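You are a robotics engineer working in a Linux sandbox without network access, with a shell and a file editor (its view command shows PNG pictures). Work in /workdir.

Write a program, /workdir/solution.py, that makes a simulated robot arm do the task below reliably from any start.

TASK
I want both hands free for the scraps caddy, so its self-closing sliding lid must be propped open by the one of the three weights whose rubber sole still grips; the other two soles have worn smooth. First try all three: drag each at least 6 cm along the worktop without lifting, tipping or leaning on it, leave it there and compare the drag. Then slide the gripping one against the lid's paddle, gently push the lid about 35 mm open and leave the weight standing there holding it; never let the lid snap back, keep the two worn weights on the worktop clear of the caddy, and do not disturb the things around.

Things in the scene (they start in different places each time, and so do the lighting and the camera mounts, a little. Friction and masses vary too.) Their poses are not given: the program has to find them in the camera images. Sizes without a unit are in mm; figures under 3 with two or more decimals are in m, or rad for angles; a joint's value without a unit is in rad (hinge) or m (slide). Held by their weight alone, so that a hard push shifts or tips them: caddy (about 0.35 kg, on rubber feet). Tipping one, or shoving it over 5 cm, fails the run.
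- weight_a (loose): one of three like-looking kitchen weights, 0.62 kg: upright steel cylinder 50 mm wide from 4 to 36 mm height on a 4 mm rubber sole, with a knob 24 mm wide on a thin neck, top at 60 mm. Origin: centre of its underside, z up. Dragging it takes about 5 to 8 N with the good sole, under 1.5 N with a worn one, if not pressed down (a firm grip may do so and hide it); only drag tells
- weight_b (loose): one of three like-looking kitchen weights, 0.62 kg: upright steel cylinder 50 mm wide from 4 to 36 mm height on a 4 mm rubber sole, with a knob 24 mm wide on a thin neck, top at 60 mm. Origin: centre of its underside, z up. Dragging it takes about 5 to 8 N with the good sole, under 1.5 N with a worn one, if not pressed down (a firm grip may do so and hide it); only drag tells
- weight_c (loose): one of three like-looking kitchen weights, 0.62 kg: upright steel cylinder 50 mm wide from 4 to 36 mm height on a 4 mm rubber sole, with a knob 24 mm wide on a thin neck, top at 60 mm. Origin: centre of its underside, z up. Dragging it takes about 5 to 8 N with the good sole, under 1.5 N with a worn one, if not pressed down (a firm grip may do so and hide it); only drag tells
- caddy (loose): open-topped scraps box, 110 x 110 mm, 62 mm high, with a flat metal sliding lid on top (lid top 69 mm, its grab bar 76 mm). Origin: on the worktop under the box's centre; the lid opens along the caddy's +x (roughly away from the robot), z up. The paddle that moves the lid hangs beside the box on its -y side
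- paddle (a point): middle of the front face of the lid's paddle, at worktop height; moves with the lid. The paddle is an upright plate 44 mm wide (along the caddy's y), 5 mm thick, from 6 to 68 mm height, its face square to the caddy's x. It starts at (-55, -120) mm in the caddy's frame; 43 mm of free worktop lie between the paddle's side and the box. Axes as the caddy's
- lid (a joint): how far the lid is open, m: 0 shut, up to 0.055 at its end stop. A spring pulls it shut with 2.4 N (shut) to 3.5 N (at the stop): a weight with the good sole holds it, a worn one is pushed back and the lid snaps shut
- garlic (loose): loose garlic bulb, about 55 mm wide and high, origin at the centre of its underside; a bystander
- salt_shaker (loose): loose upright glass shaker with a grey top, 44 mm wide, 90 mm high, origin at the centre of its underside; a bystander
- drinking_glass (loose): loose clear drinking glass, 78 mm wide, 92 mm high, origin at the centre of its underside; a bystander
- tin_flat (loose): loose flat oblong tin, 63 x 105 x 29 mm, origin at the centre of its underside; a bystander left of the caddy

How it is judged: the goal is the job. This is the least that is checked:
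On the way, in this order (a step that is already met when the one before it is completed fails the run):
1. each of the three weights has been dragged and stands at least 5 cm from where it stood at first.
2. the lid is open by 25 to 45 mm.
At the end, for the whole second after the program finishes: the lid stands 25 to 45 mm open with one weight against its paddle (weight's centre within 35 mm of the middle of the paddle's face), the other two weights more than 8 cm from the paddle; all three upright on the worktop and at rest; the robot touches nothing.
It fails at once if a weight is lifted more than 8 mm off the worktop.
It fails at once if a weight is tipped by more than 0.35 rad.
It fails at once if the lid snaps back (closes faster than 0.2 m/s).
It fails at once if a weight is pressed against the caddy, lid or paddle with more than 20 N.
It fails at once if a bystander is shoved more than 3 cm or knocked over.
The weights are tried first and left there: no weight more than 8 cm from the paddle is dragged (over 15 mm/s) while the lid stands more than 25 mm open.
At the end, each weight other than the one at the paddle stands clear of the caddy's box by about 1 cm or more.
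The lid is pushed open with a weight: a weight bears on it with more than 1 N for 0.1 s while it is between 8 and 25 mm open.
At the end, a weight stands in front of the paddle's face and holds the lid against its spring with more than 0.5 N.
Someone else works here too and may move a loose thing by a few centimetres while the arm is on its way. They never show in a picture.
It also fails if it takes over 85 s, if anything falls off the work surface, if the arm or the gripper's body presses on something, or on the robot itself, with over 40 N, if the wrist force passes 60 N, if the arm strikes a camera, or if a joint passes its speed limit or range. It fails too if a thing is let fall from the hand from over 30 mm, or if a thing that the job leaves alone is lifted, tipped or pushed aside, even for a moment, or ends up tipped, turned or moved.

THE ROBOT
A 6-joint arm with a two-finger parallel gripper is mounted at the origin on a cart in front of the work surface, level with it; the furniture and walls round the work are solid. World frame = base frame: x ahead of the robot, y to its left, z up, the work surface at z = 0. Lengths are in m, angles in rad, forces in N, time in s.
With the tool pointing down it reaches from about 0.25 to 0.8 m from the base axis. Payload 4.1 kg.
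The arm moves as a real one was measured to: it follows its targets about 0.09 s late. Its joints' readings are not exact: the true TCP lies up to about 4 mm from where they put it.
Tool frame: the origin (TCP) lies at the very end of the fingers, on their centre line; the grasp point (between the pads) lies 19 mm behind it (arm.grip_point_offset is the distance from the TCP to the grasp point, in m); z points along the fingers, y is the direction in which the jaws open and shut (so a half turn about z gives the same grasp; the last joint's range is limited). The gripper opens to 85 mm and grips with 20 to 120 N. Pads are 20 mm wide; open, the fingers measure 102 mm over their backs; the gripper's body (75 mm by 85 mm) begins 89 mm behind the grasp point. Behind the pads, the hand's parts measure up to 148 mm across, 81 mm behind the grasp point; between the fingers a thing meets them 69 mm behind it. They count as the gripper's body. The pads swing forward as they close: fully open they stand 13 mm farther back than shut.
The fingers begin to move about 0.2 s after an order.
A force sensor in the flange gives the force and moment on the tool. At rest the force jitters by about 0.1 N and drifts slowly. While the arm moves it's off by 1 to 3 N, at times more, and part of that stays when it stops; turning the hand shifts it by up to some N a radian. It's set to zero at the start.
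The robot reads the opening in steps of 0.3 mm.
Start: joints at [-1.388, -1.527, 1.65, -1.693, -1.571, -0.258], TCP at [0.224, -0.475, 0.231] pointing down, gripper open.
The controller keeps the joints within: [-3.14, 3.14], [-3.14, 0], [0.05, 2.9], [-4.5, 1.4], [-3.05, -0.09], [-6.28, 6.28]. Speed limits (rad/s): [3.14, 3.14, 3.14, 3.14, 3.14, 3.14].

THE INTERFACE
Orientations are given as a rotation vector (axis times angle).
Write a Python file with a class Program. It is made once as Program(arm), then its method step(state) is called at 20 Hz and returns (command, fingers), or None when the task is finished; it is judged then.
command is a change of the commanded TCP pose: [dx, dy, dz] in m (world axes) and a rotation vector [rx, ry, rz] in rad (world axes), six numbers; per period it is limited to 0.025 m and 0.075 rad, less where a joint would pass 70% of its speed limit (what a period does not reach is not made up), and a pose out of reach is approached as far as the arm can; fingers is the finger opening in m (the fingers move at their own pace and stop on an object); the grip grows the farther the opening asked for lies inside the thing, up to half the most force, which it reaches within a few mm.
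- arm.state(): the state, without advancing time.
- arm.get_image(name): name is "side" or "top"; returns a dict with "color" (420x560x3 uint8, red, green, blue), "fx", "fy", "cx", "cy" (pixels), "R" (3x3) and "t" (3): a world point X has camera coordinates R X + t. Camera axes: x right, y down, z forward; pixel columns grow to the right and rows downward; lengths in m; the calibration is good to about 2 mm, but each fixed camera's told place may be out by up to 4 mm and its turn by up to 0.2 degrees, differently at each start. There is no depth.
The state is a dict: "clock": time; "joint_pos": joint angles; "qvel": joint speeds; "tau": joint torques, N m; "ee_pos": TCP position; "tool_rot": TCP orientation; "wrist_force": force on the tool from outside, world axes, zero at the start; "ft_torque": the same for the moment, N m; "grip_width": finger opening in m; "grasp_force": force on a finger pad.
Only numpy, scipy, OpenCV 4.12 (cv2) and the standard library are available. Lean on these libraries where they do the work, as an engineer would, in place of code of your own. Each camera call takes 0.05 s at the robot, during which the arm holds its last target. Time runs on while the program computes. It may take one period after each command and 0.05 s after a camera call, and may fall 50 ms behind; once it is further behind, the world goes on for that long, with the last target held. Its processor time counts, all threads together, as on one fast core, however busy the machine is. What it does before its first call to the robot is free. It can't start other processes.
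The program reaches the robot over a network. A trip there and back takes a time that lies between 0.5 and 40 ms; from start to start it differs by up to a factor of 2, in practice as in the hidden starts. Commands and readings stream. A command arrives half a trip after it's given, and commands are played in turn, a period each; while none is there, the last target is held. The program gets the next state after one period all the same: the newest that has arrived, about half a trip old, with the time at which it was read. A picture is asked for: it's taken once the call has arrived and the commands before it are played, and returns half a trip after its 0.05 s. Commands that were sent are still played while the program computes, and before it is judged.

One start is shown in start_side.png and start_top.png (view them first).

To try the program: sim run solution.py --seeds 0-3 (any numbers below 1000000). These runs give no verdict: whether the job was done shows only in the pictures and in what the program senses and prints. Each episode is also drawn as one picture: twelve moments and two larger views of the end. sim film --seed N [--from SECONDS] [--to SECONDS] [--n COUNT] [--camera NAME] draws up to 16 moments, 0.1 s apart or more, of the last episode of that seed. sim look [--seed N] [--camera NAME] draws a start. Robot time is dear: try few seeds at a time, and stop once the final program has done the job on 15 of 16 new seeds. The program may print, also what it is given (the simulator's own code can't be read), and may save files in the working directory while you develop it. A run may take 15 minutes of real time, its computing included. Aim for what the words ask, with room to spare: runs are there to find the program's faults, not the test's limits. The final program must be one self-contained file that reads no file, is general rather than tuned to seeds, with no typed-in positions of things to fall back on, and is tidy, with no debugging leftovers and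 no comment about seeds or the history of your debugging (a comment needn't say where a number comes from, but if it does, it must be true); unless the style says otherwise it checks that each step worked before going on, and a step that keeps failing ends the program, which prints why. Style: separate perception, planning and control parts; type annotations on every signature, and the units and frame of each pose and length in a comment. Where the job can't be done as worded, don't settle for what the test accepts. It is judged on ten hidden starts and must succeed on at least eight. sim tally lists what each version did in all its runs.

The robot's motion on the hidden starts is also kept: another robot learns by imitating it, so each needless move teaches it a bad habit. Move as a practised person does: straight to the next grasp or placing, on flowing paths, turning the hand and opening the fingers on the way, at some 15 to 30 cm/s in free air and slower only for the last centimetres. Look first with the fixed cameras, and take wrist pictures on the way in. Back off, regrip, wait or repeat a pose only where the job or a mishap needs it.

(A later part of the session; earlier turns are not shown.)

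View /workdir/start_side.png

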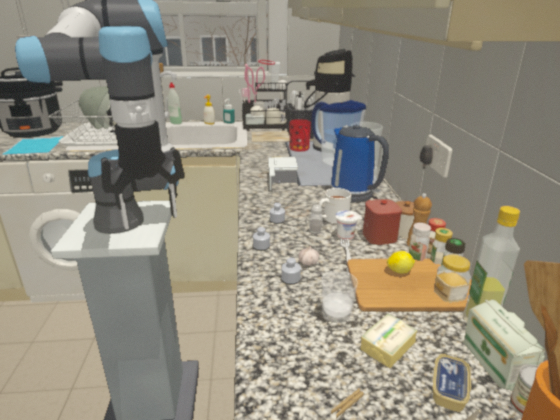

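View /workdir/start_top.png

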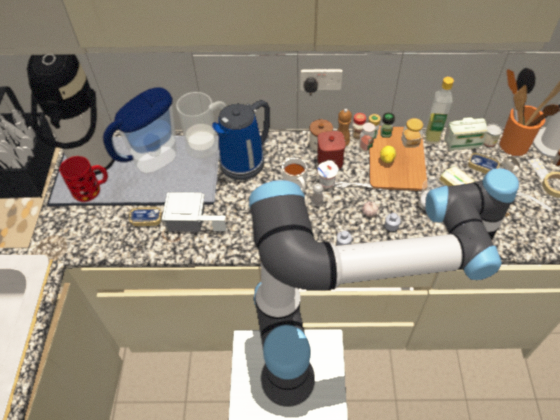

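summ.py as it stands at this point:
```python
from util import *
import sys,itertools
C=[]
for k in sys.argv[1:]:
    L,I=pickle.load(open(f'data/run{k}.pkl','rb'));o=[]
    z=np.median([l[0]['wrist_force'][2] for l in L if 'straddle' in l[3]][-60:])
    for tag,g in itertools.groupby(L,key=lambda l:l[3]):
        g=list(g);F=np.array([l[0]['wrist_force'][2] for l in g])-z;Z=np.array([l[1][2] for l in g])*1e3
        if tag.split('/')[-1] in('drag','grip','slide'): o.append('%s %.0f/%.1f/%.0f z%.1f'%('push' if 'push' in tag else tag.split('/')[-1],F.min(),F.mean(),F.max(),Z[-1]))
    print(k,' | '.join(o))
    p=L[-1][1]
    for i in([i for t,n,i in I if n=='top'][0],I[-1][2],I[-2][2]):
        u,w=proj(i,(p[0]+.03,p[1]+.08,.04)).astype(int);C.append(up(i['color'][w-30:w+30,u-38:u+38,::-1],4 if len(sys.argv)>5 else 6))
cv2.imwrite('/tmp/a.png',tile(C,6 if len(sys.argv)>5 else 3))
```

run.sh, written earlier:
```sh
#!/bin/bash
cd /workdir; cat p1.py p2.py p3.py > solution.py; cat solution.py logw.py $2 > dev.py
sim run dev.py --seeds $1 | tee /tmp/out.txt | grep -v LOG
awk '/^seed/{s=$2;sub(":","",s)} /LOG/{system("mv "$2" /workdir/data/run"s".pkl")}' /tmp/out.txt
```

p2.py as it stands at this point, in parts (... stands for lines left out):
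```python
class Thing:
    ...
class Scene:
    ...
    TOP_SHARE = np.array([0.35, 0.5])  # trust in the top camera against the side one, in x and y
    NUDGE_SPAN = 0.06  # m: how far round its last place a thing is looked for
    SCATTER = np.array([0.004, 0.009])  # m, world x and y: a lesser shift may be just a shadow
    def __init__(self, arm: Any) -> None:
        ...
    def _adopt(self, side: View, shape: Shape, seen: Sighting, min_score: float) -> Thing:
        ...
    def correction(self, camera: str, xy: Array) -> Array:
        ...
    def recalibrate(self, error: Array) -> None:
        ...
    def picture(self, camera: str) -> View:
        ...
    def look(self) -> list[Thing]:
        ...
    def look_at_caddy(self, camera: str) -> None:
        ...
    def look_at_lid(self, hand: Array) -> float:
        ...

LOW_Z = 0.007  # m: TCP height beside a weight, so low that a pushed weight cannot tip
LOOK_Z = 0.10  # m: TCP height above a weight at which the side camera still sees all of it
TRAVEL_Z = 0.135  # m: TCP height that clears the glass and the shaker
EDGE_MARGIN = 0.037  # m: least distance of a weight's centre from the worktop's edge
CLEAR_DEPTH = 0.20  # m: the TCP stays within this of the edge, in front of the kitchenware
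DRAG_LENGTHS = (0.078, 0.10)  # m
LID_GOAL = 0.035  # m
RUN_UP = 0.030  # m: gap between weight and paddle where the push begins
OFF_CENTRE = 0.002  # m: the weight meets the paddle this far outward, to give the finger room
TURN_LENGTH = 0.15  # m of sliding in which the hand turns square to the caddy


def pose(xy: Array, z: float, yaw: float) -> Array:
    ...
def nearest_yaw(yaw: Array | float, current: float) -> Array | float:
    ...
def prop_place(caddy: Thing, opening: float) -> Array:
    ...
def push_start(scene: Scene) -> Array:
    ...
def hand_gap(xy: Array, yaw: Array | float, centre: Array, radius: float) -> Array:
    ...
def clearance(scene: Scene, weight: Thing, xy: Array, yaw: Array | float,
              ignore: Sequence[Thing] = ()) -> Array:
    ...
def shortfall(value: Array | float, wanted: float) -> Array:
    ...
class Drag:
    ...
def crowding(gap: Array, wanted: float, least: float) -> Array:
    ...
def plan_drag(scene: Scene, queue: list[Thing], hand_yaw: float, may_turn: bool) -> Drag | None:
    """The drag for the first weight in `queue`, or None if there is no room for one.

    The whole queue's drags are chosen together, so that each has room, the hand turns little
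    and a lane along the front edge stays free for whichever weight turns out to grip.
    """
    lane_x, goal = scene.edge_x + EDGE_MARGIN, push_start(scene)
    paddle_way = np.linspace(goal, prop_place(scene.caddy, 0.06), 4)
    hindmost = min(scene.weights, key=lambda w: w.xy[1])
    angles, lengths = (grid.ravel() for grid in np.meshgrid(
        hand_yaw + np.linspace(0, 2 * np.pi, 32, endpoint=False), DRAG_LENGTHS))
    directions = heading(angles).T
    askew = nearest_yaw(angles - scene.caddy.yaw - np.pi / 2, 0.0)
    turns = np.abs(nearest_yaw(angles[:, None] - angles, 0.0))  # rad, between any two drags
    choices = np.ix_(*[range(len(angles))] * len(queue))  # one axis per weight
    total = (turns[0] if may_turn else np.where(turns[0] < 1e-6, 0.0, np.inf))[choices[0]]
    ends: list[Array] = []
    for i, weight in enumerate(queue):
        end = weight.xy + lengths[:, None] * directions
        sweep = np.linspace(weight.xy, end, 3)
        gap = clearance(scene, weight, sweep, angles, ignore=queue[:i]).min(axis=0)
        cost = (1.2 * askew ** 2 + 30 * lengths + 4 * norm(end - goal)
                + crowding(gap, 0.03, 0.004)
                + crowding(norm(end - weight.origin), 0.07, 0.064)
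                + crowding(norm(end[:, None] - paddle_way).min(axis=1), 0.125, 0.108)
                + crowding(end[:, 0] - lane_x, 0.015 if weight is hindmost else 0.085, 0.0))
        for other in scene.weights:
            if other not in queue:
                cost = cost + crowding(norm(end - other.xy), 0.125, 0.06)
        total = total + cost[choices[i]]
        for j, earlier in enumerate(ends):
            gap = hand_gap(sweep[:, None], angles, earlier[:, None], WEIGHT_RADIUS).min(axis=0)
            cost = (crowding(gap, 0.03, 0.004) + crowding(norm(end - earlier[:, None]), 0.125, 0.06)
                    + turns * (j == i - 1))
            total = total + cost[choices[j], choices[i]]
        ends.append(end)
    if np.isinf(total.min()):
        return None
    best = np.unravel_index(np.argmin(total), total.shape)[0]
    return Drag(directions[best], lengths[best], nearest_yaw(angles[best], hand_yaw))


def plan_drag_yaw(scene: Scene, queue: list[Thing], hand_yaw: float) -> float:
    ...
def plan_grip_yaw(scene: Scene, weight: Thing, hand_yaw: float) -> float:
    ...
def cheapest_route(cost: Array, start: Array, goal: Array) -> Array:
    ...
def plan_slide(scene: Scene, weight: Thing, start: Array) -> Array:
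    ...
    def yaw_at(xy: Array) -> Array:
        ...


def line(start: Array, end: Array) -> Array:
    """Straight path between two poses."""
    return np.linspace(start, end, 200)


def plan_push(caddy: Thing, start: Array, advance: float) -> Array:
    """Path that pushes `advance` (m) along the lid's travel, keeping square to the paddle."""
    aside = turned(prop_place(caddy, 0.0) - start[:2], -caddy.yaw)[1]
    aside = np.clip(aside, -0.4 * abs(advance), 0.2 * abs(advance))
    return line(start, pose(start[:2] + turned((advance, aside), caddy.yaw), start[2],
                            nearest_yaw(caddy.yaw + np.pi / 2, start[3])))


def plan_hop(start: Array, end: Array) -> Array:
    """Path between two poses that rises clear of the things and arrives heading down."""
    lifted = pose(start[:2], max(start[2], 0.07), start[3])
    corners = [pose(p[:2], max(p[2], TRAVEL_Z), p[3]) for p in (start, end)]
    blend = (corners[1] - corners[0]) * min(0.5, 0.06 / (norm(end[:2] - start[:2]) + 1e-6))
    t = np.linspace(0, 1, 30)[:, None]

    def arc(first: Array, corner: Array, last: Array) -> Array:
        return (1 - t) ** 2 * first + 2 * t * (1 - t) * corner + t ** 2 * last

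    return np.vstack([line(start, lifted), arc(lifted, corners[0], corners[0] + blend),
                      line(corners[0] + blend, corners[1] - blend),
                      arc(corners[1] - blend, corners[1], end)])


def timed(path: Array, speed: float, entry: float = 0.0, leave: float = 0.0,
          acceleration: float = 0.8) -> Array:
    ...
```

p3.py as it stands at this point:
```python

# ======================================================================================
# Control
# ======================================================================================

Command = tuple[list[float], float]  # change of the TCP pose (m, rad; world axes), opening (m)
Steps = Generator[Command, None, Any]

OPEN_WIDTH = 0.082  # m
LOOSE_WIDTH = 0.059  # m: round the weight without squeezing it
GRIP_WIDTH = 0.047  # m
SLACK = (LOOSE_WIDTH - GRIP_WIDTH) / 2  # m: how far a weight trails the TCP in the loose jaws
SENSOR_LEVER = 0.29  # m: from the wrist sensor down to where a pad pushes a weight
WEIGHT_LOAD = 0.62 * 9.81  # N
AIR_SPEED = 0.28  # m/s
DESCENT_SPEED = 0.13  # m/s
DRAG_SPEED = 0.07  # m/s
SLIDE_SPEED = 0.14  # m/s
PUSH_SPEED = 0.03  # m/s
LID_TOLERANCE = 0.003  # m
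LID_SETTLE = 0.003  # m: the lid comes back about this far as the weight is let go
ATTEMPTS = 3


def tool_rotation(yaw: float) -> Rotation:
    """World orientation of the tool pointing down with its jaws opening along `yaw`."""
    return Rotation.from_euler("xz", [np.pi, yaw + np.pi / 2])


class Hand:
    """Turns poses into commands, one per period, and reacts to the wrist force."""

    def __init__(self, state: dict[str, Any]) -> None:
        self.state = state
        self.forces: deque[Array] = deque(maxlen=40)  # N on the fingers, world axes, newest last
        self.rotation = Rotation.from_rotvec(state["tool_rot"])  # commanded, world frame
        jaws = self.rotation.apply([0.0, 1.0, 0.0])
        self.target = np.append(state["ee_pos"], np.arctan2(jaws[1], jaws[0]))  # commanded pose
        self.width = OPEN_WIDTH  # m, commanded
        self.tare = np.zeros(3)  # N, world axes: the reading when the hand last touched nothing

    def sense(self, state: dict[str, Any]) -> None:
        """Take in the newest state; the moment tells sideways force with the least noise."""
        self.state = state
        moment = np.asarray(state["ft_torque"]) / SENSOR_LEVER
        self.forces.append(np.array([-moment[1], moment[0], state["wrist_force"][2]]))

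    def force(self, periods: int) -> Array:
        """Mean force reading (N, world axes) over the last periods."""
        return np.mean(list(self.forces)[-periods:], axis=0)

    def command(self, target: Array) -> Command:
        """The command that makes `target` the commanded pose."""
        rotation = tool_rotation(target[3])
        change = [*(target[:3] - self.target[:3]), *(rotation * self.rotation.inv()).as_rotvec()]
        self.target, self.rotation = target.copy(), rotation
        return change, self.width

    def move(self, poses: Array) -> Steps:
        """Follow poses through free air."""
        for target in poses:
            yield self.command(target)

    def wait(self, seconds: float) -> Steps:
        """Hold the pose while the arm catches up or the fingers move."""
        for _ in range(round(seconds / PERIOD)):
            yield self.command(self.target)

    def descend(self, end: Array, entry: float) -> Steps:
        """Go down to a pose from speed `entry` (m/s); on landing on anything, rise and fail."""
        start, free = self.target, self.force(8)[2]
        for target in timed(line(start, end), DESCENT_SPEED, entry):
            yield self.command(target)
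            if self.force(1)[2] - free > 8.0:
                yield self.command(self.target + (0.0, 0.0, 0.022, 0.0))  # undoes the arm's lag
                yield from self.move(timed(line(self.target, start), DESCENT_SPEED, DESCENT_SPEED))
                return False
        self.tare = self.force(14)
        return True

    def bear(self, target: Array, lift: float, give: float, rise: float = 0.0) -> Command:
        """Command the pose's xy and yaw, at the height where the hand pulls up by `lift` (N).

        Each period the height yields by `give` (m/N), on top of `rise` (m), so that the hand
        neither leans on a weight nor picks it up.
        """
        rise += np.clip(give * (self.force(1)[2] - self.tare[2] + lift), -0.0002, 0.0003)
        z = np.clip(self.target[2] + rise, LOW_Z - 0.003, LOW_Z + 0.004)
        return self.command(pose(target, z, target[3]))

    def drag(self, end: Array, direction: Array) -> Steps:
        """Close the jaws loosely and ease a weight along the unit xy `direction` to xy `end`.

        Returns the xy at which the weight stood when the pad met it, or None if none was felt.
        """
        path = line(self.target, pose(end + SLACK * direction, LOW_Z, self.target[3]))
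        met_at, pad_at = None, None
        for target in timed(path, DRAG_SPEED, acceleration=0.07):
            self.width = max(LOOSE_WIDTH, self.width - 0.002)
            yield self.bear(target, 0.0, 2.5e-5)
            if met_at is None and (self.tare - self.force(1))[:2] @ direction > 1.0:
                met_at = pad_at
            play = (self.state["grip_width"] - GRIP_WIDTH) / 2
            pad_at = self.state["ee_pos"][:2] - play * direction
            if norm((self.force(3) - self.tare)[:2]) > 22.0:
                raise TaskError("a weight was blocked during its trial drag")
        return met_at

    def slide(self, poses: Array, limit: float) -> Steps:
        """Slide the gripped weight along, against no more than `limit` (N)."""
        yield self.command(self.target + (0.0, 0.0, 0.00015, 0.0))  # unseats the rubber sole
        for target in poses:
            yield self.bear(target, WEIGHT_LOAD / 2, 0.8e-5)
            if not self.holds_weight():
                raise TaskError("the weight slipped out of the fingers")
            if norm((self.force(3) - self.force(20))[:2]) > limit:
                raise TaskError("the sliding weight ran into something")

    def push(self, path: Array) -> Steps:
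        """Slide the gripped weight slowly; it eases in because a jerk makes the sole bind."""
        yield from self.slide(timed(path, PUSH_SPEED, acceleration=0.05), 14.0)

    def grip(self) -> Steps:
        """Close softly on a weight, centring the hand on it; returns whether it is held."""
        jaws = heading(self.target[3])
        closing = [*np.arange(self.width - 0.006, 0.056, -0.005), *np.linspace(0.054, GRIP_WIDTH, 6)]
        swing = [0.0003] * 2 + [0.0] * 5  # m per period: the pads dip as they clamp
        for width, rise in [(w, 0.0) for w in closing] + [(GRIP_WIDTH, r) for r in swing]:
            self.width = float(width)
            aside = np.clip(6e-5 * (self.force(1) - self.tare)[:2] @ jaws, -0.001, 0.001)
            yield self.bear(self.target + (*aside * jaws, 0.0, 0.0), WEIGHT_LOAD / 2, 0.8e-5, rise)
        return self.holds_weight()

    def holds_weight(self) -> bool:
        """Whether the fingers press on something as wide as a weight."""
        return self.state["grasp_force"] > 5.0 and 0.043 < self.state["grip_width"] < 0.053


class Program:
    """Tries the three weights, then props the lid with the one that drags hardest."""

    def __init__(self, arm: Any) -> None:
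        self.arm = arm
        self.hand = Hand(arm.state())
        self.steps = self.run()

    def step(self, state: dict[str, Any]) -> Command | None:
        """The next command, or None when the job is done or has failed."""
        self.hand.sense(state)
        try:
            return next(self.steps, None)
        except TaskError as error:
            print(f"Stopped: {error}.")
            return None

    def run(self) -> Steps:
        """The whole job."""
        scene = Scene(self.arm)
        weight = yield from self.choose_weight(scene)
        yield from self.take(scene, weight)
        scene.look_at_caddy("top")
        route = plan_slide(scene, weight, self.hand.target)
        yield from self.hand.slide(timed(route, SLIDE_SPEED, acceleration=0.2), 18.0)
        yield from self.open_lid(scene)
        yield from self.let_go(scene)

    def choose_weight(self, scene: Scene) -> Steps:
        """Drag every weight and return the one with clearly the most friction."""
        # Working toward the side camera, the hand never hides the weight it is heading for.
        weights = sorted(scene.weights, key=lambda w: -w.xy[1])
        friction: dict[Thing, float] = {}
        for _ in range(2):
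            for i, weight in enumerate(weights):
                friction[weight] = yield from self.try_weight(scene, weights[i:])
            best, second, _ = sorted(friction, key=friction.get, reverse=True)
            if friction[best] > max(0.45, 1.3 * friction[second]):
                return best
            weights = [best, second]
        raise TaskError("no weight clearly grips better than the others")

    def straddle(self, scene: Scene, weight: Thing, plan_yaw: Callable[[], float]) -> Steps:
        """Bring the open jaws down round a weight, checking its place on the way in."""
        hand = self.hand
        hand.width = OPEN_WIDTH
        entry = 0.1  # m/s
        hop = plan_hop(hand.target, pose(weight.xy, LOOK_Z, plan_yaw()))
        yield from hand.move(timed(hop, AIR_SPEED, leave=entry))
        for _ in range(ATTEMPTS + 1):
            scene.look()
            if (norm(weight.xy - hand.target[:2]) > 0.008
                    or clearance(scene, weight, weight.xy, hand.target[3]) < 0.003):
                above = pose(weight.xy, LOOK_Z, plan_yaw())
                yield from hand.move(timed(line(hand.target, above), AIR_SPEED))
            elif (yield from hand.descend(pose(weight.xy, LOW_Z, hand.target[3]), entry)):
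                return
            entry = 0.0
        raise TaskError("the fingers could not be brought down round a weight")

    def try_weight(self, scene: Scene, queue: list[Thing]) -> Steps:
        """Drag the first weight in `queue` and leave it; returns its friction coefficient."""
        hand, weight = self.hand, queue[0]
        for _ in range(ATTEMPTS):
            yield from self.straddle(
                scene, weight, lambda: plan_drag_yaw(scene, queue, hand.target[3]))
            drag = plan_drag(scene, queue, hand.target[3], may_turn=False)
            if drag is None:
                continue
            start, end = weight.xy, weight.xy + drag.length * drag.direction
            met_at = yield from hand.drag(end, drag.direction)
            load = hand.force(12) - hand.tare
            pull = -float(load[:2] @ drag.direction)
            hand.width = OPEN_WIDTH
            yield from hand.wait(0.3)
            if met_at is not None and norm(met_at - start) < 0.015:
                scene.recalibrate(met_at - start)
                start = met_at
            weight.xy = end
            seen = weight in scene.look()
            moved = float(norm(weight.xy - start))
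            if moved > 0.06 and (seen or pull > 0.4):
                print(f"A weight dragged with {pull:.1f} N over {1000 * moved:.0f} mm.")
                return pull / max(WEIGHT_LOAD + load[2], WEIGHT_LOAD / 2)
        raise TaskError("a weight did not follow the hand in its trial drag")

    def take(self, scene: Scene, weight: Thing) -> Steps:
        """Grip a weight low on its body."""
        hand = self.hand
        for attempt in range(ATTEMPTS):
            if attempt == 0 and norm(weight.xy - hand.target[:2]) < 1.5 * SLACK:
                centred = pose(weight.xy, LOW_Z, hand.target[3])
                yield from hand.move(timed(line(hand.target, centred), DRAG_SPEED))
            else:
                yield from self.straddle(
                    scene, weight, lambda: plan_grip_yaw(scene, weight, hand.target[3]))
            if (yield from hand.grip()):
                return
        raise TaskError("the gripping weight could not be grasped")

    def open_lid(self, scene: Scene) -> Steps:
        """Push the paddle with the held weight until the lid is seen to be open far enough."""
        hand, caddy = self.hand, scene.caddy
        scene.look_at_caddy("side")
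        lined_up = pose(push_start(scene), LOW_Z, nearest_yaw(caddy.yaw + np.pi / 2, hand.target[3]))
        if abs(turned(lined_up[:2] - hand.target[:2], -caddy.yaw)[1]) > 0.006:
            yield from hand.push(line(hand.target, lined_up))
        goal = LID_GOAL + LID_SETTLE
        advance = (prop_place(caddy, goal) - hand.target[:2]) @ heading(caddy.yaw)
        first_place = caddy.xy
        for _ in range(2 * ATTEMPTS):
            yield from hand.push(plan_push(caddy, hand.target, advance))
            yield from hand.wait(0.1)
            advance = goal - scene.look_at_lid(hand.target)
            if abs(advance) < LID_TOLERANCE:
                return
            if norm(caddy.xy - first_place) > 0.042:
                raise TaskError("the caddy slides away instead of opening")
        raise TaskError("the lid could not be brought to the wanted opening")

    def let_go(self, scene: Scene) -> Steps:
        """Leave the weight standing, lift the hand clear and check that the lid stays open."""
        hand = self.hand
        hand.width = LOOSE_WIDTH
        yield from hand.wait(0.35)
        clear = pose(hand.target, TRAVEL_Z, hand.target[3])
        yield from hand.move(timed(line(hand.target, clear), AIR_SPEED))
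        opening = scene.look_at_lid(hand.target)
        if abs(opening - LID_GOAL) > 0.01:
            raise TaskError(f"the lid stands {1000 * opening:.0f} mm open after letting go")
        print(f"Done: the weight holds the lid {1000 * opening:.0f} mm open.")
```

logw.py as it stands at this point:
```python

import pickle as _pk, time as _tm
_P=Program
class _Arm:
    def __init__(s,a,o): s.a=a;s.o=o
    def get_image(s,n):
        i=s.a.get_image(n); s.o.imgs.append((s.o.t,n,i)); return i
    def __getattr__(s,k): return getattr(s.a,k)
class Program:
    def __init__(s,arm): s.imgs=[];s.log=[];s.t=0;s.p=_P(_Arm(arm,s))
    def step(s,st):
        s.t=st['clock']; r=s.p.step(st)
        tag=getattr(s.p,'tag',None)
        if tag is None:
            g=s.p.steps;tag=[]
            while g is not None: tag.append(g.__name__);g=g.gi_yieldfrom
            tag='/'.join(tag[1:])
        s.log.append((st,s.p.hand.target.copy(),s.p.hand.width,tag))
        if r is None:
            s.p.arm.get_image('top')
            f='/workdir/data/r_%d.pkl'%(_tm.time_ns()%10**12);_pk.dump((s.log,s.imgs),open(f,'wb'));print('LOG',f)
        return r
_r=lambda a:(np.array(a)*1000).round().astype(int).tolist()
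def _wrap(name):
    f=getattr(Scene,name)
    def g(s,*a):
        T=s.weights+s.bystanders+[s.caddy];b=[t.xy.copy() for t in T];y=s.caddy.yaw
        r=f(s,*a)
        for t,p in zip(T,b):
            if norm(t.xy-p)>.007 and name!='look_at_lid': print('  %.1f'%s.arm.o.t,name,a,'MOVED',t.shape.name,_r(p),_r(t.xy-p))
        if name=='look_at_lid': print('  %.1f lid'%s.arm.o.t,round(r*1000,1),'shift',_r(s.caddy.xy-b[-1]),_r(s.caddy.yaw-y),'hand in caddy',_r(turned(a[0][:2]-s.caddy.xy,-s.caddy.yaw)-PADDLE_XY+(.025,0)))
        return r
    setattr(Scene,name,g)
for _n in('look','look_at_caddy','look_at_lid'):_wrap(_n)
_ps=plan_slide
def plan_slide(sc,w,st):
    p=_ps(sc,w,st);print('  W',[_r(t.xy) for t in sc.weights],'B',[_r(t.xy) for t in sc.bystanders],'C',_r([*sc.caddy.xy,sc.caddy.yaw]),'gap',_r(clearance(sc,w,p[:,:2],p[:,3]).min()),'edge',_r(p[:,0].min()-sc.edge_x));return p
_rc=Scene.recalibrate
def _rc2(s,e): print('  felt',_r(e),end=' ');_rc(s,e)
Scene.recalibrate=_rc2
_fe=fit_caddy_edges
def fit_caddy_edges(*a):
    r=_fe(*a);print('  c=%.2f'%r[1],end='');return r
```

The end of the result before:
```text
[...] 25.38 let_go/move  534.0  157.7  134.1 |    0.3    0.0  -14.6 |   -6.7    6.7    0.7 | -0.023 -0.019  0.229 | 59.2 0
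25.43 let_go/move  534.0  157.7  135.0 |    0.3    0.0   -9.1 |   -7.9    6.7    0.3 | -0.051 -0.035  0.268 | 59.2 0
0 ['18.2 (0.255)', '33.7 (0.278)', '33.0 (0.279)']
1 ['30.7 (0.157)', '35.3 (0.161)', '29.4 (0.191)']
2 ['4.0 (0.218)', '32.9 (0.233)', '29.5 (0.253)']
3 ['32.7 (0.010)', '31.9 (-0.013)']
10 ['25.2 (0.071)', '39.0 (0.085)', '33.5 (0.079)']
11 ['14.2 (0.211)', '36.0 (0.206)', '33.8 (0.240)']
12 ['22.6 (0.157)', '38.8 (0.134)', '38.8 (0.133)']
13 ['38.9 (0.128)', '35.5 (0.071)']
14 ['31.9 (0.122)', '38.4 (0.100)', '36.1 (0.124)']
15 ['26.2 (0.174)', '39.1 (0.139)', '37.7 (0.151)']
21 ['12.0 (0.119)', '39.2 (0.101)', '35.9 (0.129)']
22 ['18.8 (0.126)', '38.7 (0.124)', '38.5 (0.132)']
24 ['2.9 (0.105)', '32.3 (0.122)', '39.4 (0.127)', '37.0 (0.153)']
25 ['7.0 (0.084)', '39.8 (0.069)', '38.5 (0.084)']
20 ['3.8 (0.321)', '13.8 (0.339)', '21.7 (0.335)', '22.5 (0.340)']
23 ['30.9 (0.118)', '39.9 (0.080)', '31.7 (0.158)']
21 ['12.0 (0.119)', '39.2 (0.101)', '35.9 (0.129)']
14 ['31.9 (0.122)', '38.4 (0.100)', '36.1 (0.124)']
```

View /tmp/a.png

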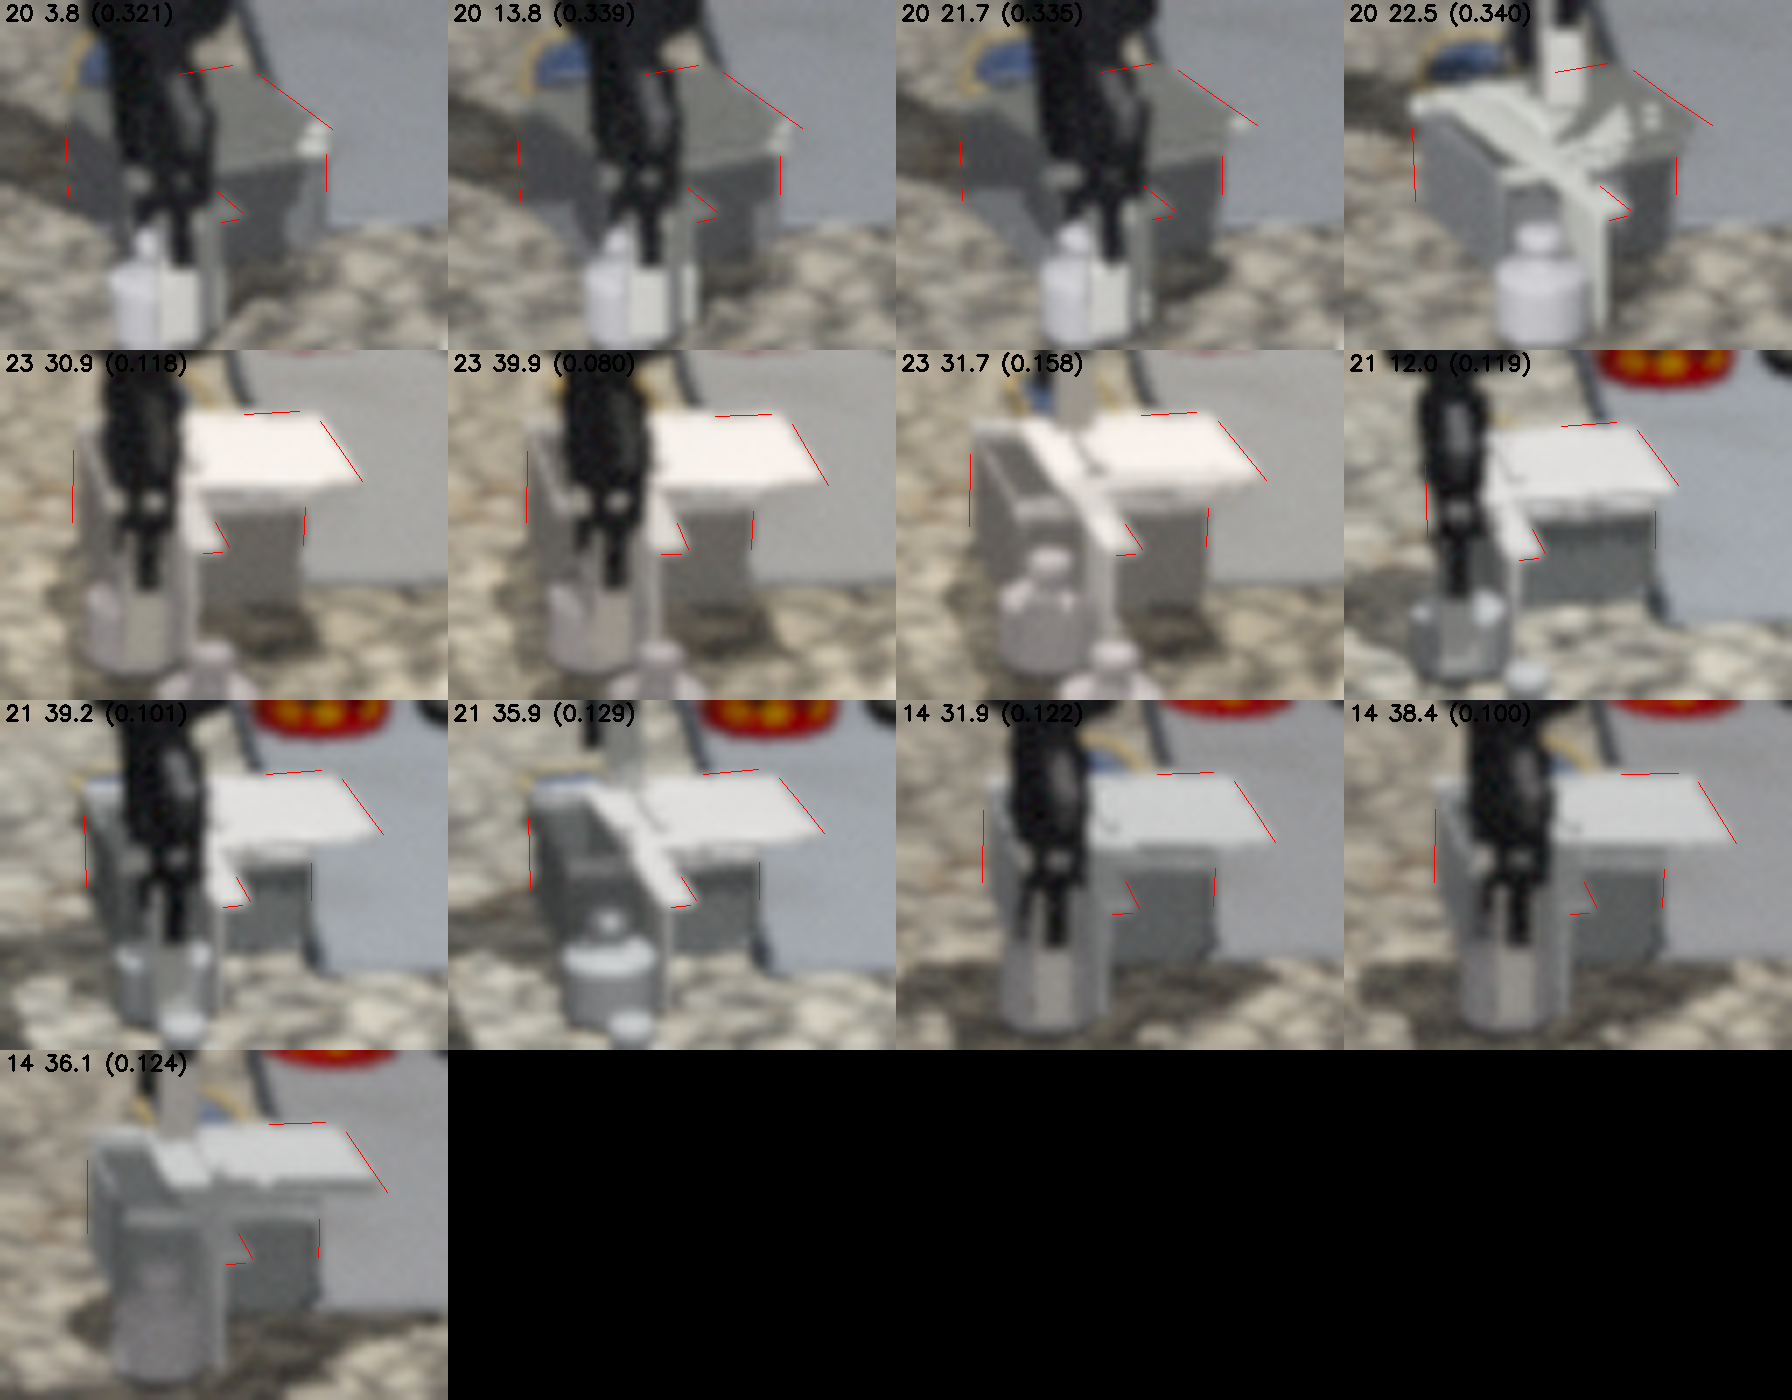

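```bash
cd /workdir; python3 - <<'E'
def rep(s,a,b):
    assert a in s,a
    return s.replace(a,b)
s=open('p2.py').read()
a=s.index("def plan_push");b=s.index("def plan_hop")
s=s[:a]+'''def plan_push(caddy: Thing, start: Array, advance: float) -> Array:
    """Path from pose `start` that pushes `advance` (m) along the lid's travel."""
    return line(start, pose(start[:2] + advance * heading(caddy.yaw), start[2], start[3]))


'''+s[b:]
s=rep(s,"LID_GOAL =","SLACK = 0.0165  # m: how far a weight trails the TCP when one of the open jaws pushes it\nLID_GOAL =")
s=rep(s,"np.linspace(weight.xy, end, 3)","np.linspace(weight.xy, end + SLACK / 2 * directions, 3)")
open('p2.py','w').write(s)
s=open('p3.py').read()
s=rep(s,"OPEN_WIDTH = 0.082","OPEN_WIDTH = 0.080")
s=rep(s,"LOOSE_WIDTH = 0.059  # m: round the weight without squeezing it","RELEASE_WIDTH = 0.059  # m: frees the weight and keeps the finger clear of the caddy's box")
s=rep(s,"SLACK = (LOOSE_WIDTH - GRIP_WIDTH) / 2  # m: how far a weight trails the TCP in the loose jaws\n","")
a=s.index("    def drag(");b=s.index("    def slide")
s=s[:a]+'''    def drag(self, end: Array, direction: Array) -> Steps:
        """Ease a weight along the unit xy `direction` to xy `end` with one of the open jaws.

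        Returns the xy at which the weight stood when the pad met it, or None if none was felt.
        """
        path = line(self.target, pose(end + SLACK * direction, LOW_Z, self.target[3]))
        met_at, pad_at = None, None
        for target in timed(path, DRAG_SPEED, acceleration=0.07):
            yield self.bear(target, 0.0, 2.5e-5)
            if met_at is None and (self.tare - self.force(1))[:2] @ direction > 0.55:
                met_at = pad_at
            pad_at = self.state["ee_pos"][:2] - SLACK * direction
            if norm((self.force(3) - self.tare)[:2]) > 22.0:
                raise TaskError("a weight was blocked during its trial drag")
        return met_at

'''+s[b:]
s=rep(s,'''            hand.width = OPEN_WIDTH
            yield from hand.wait(0.3)
''','''            eased_off = hand.target - (*SLACK * drag.direction, 0.0, 0.0)
            yield from hand.move(timed(line(hand.target, eased_off), AIR_SPEED))
''')
a=s.index("            if attempt == 0 and");b=s.index("                yield from self.straddle",a)
s=s[:a]+"            if attempt > 0 or norm(weight.xy - hand.target[:2]) > 0.006:\n"+s[b:]
s=rep(s,'''        hand.width = LOOSE_WIDTH
        yield from hand.wait(0.35)
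''','''        yield from hand.release()
''')
s=rep(s,'''    def holds_weight''','''    def release(self) -> Steps:
        """Give the weight's whole load back to its sole as the fingers open."""
        self.width = RELEASE_WIDTH
        yield self.command(self.target - (0.0, 0.0, 0.0002, 0.0))
        yield from self.wait(0.3)

    def holds_weight''')
open('p3.py','w').write(s)
s=open('logw.py').read()
s=rep(s,"s.t=st['clock']; r=s.p.step(st)\n","""s.t=st['clock']; r=s.p.step(st)
        if r is None:
            s.n=getattr(s,'n',0)+1
            if s.n<24: return [0]*6,s.p.hand.width
            try: _SC[-1].look_at_lid(s.p.hand.target)
            except Exception as e: print(e)
""")+"_SC=[]\n_si=Scene.__init__\ndef _si2(s,a): _SC.append(s);_si(s,a)\nScene.__init__=_si2\n"
open('logw.py','w').write(s)
E
python3 mc.py; ./run.sh 20; ./run.sh 23; ./run.sh 30-33;  python3 summ.py 20 23 {30..33}; python3 truth.py 20 23 {30..33}
```

View /tmp/a.png

```text
[[0.522, -0.014], [0.517, -0.191], [0.476, -0.355]] [[0.482, -0.081], [0.536, -0.267], [0.543, -0.395]] 1 0.008
[[0.522, -0.014], [0.517, -0.191], [0.476, -0.355]] [[0.482, -0.081], [0.536, -0.267], [0.543, -0.395]] 2 0.008
[[0.523, -0.037], [0.469, -0.187], [0.481, -0.356]] [[0.469, -0.099], [0.546, -0.198], [0.448, -0.285]] 1 0
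[[0.523, -0.037], [0.469, -0.187], [0.481, -0.356]] [[0.469, -0.099], [0.546, -0.198], [0.448, -0.285]] 2 0
[[0.513, -0.015], [0.505, -0.174], [0.47, -0.361]] [[0.461, -0.073], [0.509, -0.252], [0.489, -0.436]] 1 0.009
[[0.513, -0.015], [0.505, -0.174], [0.47, -0.361]] [[0.461, -0.073], [0.509, -0.252], [0.489, -0.436]] 2 0
[[0.522, -0.027], [0.52, -0.194], [0.493, -0.354]] [[0.562, 0.04], [0.48, -0.261], [0.476, -0.434]] 2 0.004
Counter({'there is no free way to slide the gripping weight to the paddle': 3, 'nodrag': 1})
slide [0.    0.012 0.017 0.028 0.04  0.059 0.083]
edge [0.036 0.04  0.04  0.048 0.066 0.077 0.091]
drag [0.004 0.015 0.021 0.04  0.06  0.078 0.092]
turn [0.393 0.589 0.785 0.982 1.374 1.963 3.731]
askew [0.049 0.049 0.049 0.337 0.514 0.803 0.999]
seed 20: ran (30.22 s, 0.44 s of it while the program computed)
  peaks (forces smoothed over 0.04 s; joint_speed as a share of its limit): {'wrist_N': 16.51, 'joint_speed': 0.39}; upsets: ['weight_a was moved 26 mm at 1.2 s']
  printed:
      2.8 look () MOVED weight [463, -368] [-21, 16]
      felt [1, 0] A weight dragged with 4.3 N over 77 mm.
      felt [0, 1] A weight dragged with 2.2 N over 77 mm.
      felt [0, 1] A weight dragged with 2.1 N over 77 mm.
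      W [[565, 9], [513, -143], [454, -275]] B [[576, -500], [571, -282], [612, -118]] C [545, 248, 172] gap 21 edge 71
      c=1.48  23.6 lid -0.7 shift [10, 22] 155 hand in caddy [3, -11]
      c=1.46  25.5 lid 42.8 shift [-4, -5] -5 hand in caddy [48, -8]
      c=1.50  26.2 lid 39.1 shift [0, -1] 6 hand in caddy [43, -7]
      c=1.51  27.5 lid 34.5 shift [-1, -1] 35 hand in caddy [40, -5]
    Done: the weight holds the lid 34 mm open.
      c=1.52  28.7 lid 36.8 shift [1, 1] -32 hand in caddy [43, -7]
seed 20 drawn, picture: /workdir/pics/film_31_20.png
1 run
seed 23: ran (28.66 s, 0.35 s of it while the program computed)
  peaks (forces smoothed over 0.04 s; joint_speed as a share of its limit): {'wrist_N': 14.2, 'joint_speed': 0.39}; upsets: ['weight_a was moved 27 mm at 1.3 s']
  printed:
      2.8 look () MOVED weight [495, -357] [19, 16]
      felt [-3, -3] A weight dragged with 2.3 N over 82 mm.
      felt [0, -2] A weight dragged with 4.9 N over 80 mm.
      felt [0, 0] A weight dragged with 2.6 N over 78 mm.
      W [[549, 38], [501, -105], [524, -267]] B [[500, -488], [608, -276], [610, -113]] C [555, 281, 72] gap 38 edge 72
      c=1.67  23.9 lid 30.0 shift [1, 4] 45 hand in caddy [31, -4]
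      c=1.74  24.7 lid 37.2 shift [2, 2] -32 hand in caddy [41, -7]
      c=1.76  26.0 lid 34.8 shift [-2, -1] 36 hand in caddy [38, -4]
    Done: the weight holds the lid 35 mm open.
      c=1.75  27.2 lid 35.1 shift [0, -1] -2 hand in caddy [39, -3]
seed 23 drawn, picture: /workdir/pics/film_32_23.png
1 run
seed 30: ran (27.84 s, 0.36 s of it while the program computed)
  peaks (forces smoothed over 0.04 s; joint_speed as a share of its limit): {'wrist_N': 7.72, 'joint_speed': 0.4}
  printed:
      felt [-3, -3] A weight dragged with 2.3 N over 82 mm.
      felt [0, -2] A weight dragged with 2.1 N over 80 mm.
      felt [0, -2] A weight dragged with 4.3 N over 80 mm.
      W [[522, 41], [511, -106], [468, -288]] B [[513, -482], [612, -276], [607, -127]] C [552, 287, 88] gap 30 edge 41
      c=1.53  22.9 lid 26.2 shift [2, 21] 31 hand in caddy [30, -21]
      c=1.52  23.9 lid 40.6 shift [-1, -2] -20 hand in caddy [46, -20]
      c=1.49  25.2 lid 30.2 shift [-4, -5] 107 hand in caddy [36, -11]
    Done: the weight holds the lid 30 mm open.
      c=1.48  26.4 lid 30.5 shift [0, 0] 1 hand in caddy [37, -11]
seed 31: ran (30.42 s, 0.38 s of it while the program computed)
  peaks (forces smoothed over 0.04 s; joint_speed as a share of its limit): {'wrist_N': 7.91, 'joint_speed': 0.29}; upsets: ['weight_a was moved 18 mm at 2.2 s']
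  printed:
      2.8 look () MOVED weight [518, -26] [0, 19]
      felt [-2, -4] A weight dragged with 1.9 N over 82 mm.
      felt [0, 0] A weight dragged with 4.1 N over 78 mm.
      felt [0, 0] A weight dragged with 2.1 N over 78 mm.
      W [[505, -131], [558, 60], [507, -299]] B [[617, -494], [587, -289], [605, -107]] C [547, 286, 8] gap 52 edge 56
      c=1.69  25.0 lid 11.7 shift [6, 11] 138 hand in caddy [14, -6]
      c=1.92  26.5 lid 38.6 shift [1, 0] -21 hand in caddy [42, -6]
      c=1.89  27.7 lid 35.9 shift [0, 1] 12 hand in caddy [41, -6]
    Done: the weight holds the lid 36 mm open.
      c=1.91  29.0 lid 36.2 shift [0, 0] -3 hand in caddy [41, -6]
seed 32: ran (28.93 s, 0.37 s of it while the program computed)
  peaks (forces smoothed over 0.04 s; joint_speed as a share of its limit): {'wrist_N': 12.06, 'joint_speed': 0.24}
  printed:
      felt [-2, -15] A weight dragged with 4.4 N over 93 mm.
      felt [0, -2] A weight dragged with 2.3 N over 80 mm.
      felt [0, -2] A weight dragged with 2.3 N over 80 mm.
      W [[518, 66], [464, -284], [507, -102]] B [[520, -518], [573, -285], [578, -112]] C [554, 301, -45] gap 65 edge 52
      c=1.64  24.0 lid 23.7 shift [2, 6] 84 hand in caddy [25, -4]
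      c=1.61  25.0 lid 38.6 shift [0, -1] 4 hand in caddy [40, -2]
      c=1.87  26.3 lid 37.7 shift [0, 0] -7 hand in caddy [40, -2]
    Done: the weight holds the lid 38 mm open.
      c=1.87  27.5 lid 37.9 shift [0, 0] -7 hand in caddy [41, -2]
seed 33: ran (30.29 s, 0.38 s of it while the program computed)
  peaks (forces smoothed over 0.04 s; joint_speed as a share of its limit): {'wrist_N': 7.23, 'joint_speed': 0.5}; upsets: ['weight_a was moved 18 mm at 2.1 s']
  printed:
      2.7 look () MOVED weight [455, -19] [18, 4]
      felt [-1, 0] A weight dragged with 1.8 N over 79 mm.
      felt [0, -1] A weight dragged with 4.3 N over 79 mm.
      felt [0, -1] A weight dragged with 2.0 N over 79 mm.
      W [[549, 2], [497, -120], [486, -284]] B [[547, -511], [569, -276], [579, -105]] C [553, 254, 142] gap 30 edge 79
      c=1.68  24.3 lid 15.4 shift [3, 9] 114 hand in caddy [19, -5]
      c=1.61  25.6 lid 32.0 shift [-3, -5] 85 hand in caddy [35, 3]
      c=1.60  26.4 lid 37.7 shift [0, -1] -7 hand in caddy [42, 3]
      c=1.43  27.6 lid 34.7 shift [-2, -3] 44 hand in caddy [39, 7]
    Done: the weight holds the lid 35 mm open.
      c=1.41  28.9 lid 34.5 shift [0, 0] -1 hand in caddy [39, 7]
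seed 30 drawn, picture: /workdir/pics/film_36_30.png
seed 31 drawn, picture: /workdir/pics/film_36_31.png
seed 32 drawn, picture: /workdir/pics/film_36_32.png
seed 33 drawn, picture: /workdir/pics/film_36_33.png
4 run
20 drag -1/0.4/5 z7.0 | drag -1/-0.0/1 z6.7 | drag -2/-0.1/1 z7.2 | grip -0/0.4/3 z8.0 | slide -4/-1.9/0 z8.3 | push -6/-2.3/12 z8.6 | push -7/-3.2/-1 z8.6 | push -6/-5.1/-2 z8.5
23 drag -2/-0.1/1 z6.6 | drag -1/-0.1/1 z7.0 | drag -1/-0.1/1 z6.7 | grip -1/0.8/6 z8.1 | slide -5/-2.1/1 z8.6 | push -7/-2.7/11 z8.8 | push -6/-4.5/-2 z8.8
30 drag -1/-0.3/2 z6.4 | drag -2/-0.3/1 z6.9 | drag -1/-0.3/1 z6.8 | grip -1/-0.6/3 z7.7 | slide -5/-2.5/1 z8.2 | push -5/-3.0/2 z8.4 | push -5/-4.1/-2 z8.4
31 drag -1/0.1/1 z6.8 | drag -1/-0.1/1 z6.8 | drag -1/0.2/1 z7.0 | grip -2/1.0/5 z8.1 | slide -5/-2.5/-0 z8.5 | push -4/-3.0/1 z8.7 | push -6/-3.9/-2 z8.7
32 drag -1/-0.1/1 z7.1 | drag -1/0.1/1 z6.9 | drag -1/-0.0/2 z7.0 | grip -0/1.3/5 z8.2 | slide -5/-2.1/1 z8.6 | push -6/-2.7/5 z8.9 | push -6/-4.2/-2 z8.9
33 drag -2/-0.3/2 z6.8 | drag -2/-0.6/1 z6.9 | drag -1/-0.3/1 z7.0 | grip -2/-0.5/1 z8.0 | slide -4/-2.7/-1 z8.3 | push -5/-3.1/1 z8.4 | push -6/-4.3/-3 z8.4 | push -6/-4.7/-3 z8.4
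20 top gap 15.0 yaw 0.172->0.152 release move 2.6
23 top gap 30.0 yaw 0.072->0.135 release move 0.0
30 top gap 20.5 yaw 0.088->0.114 release move 0.2
31 top gap 30.5 yaw 0.008->0.138 release move 0.0
32 top gap 29.0 yaw -0.045->0.090 release move 0.2
33 top gap 35.0 yaw 0.142->0.402 release move 0.0
```

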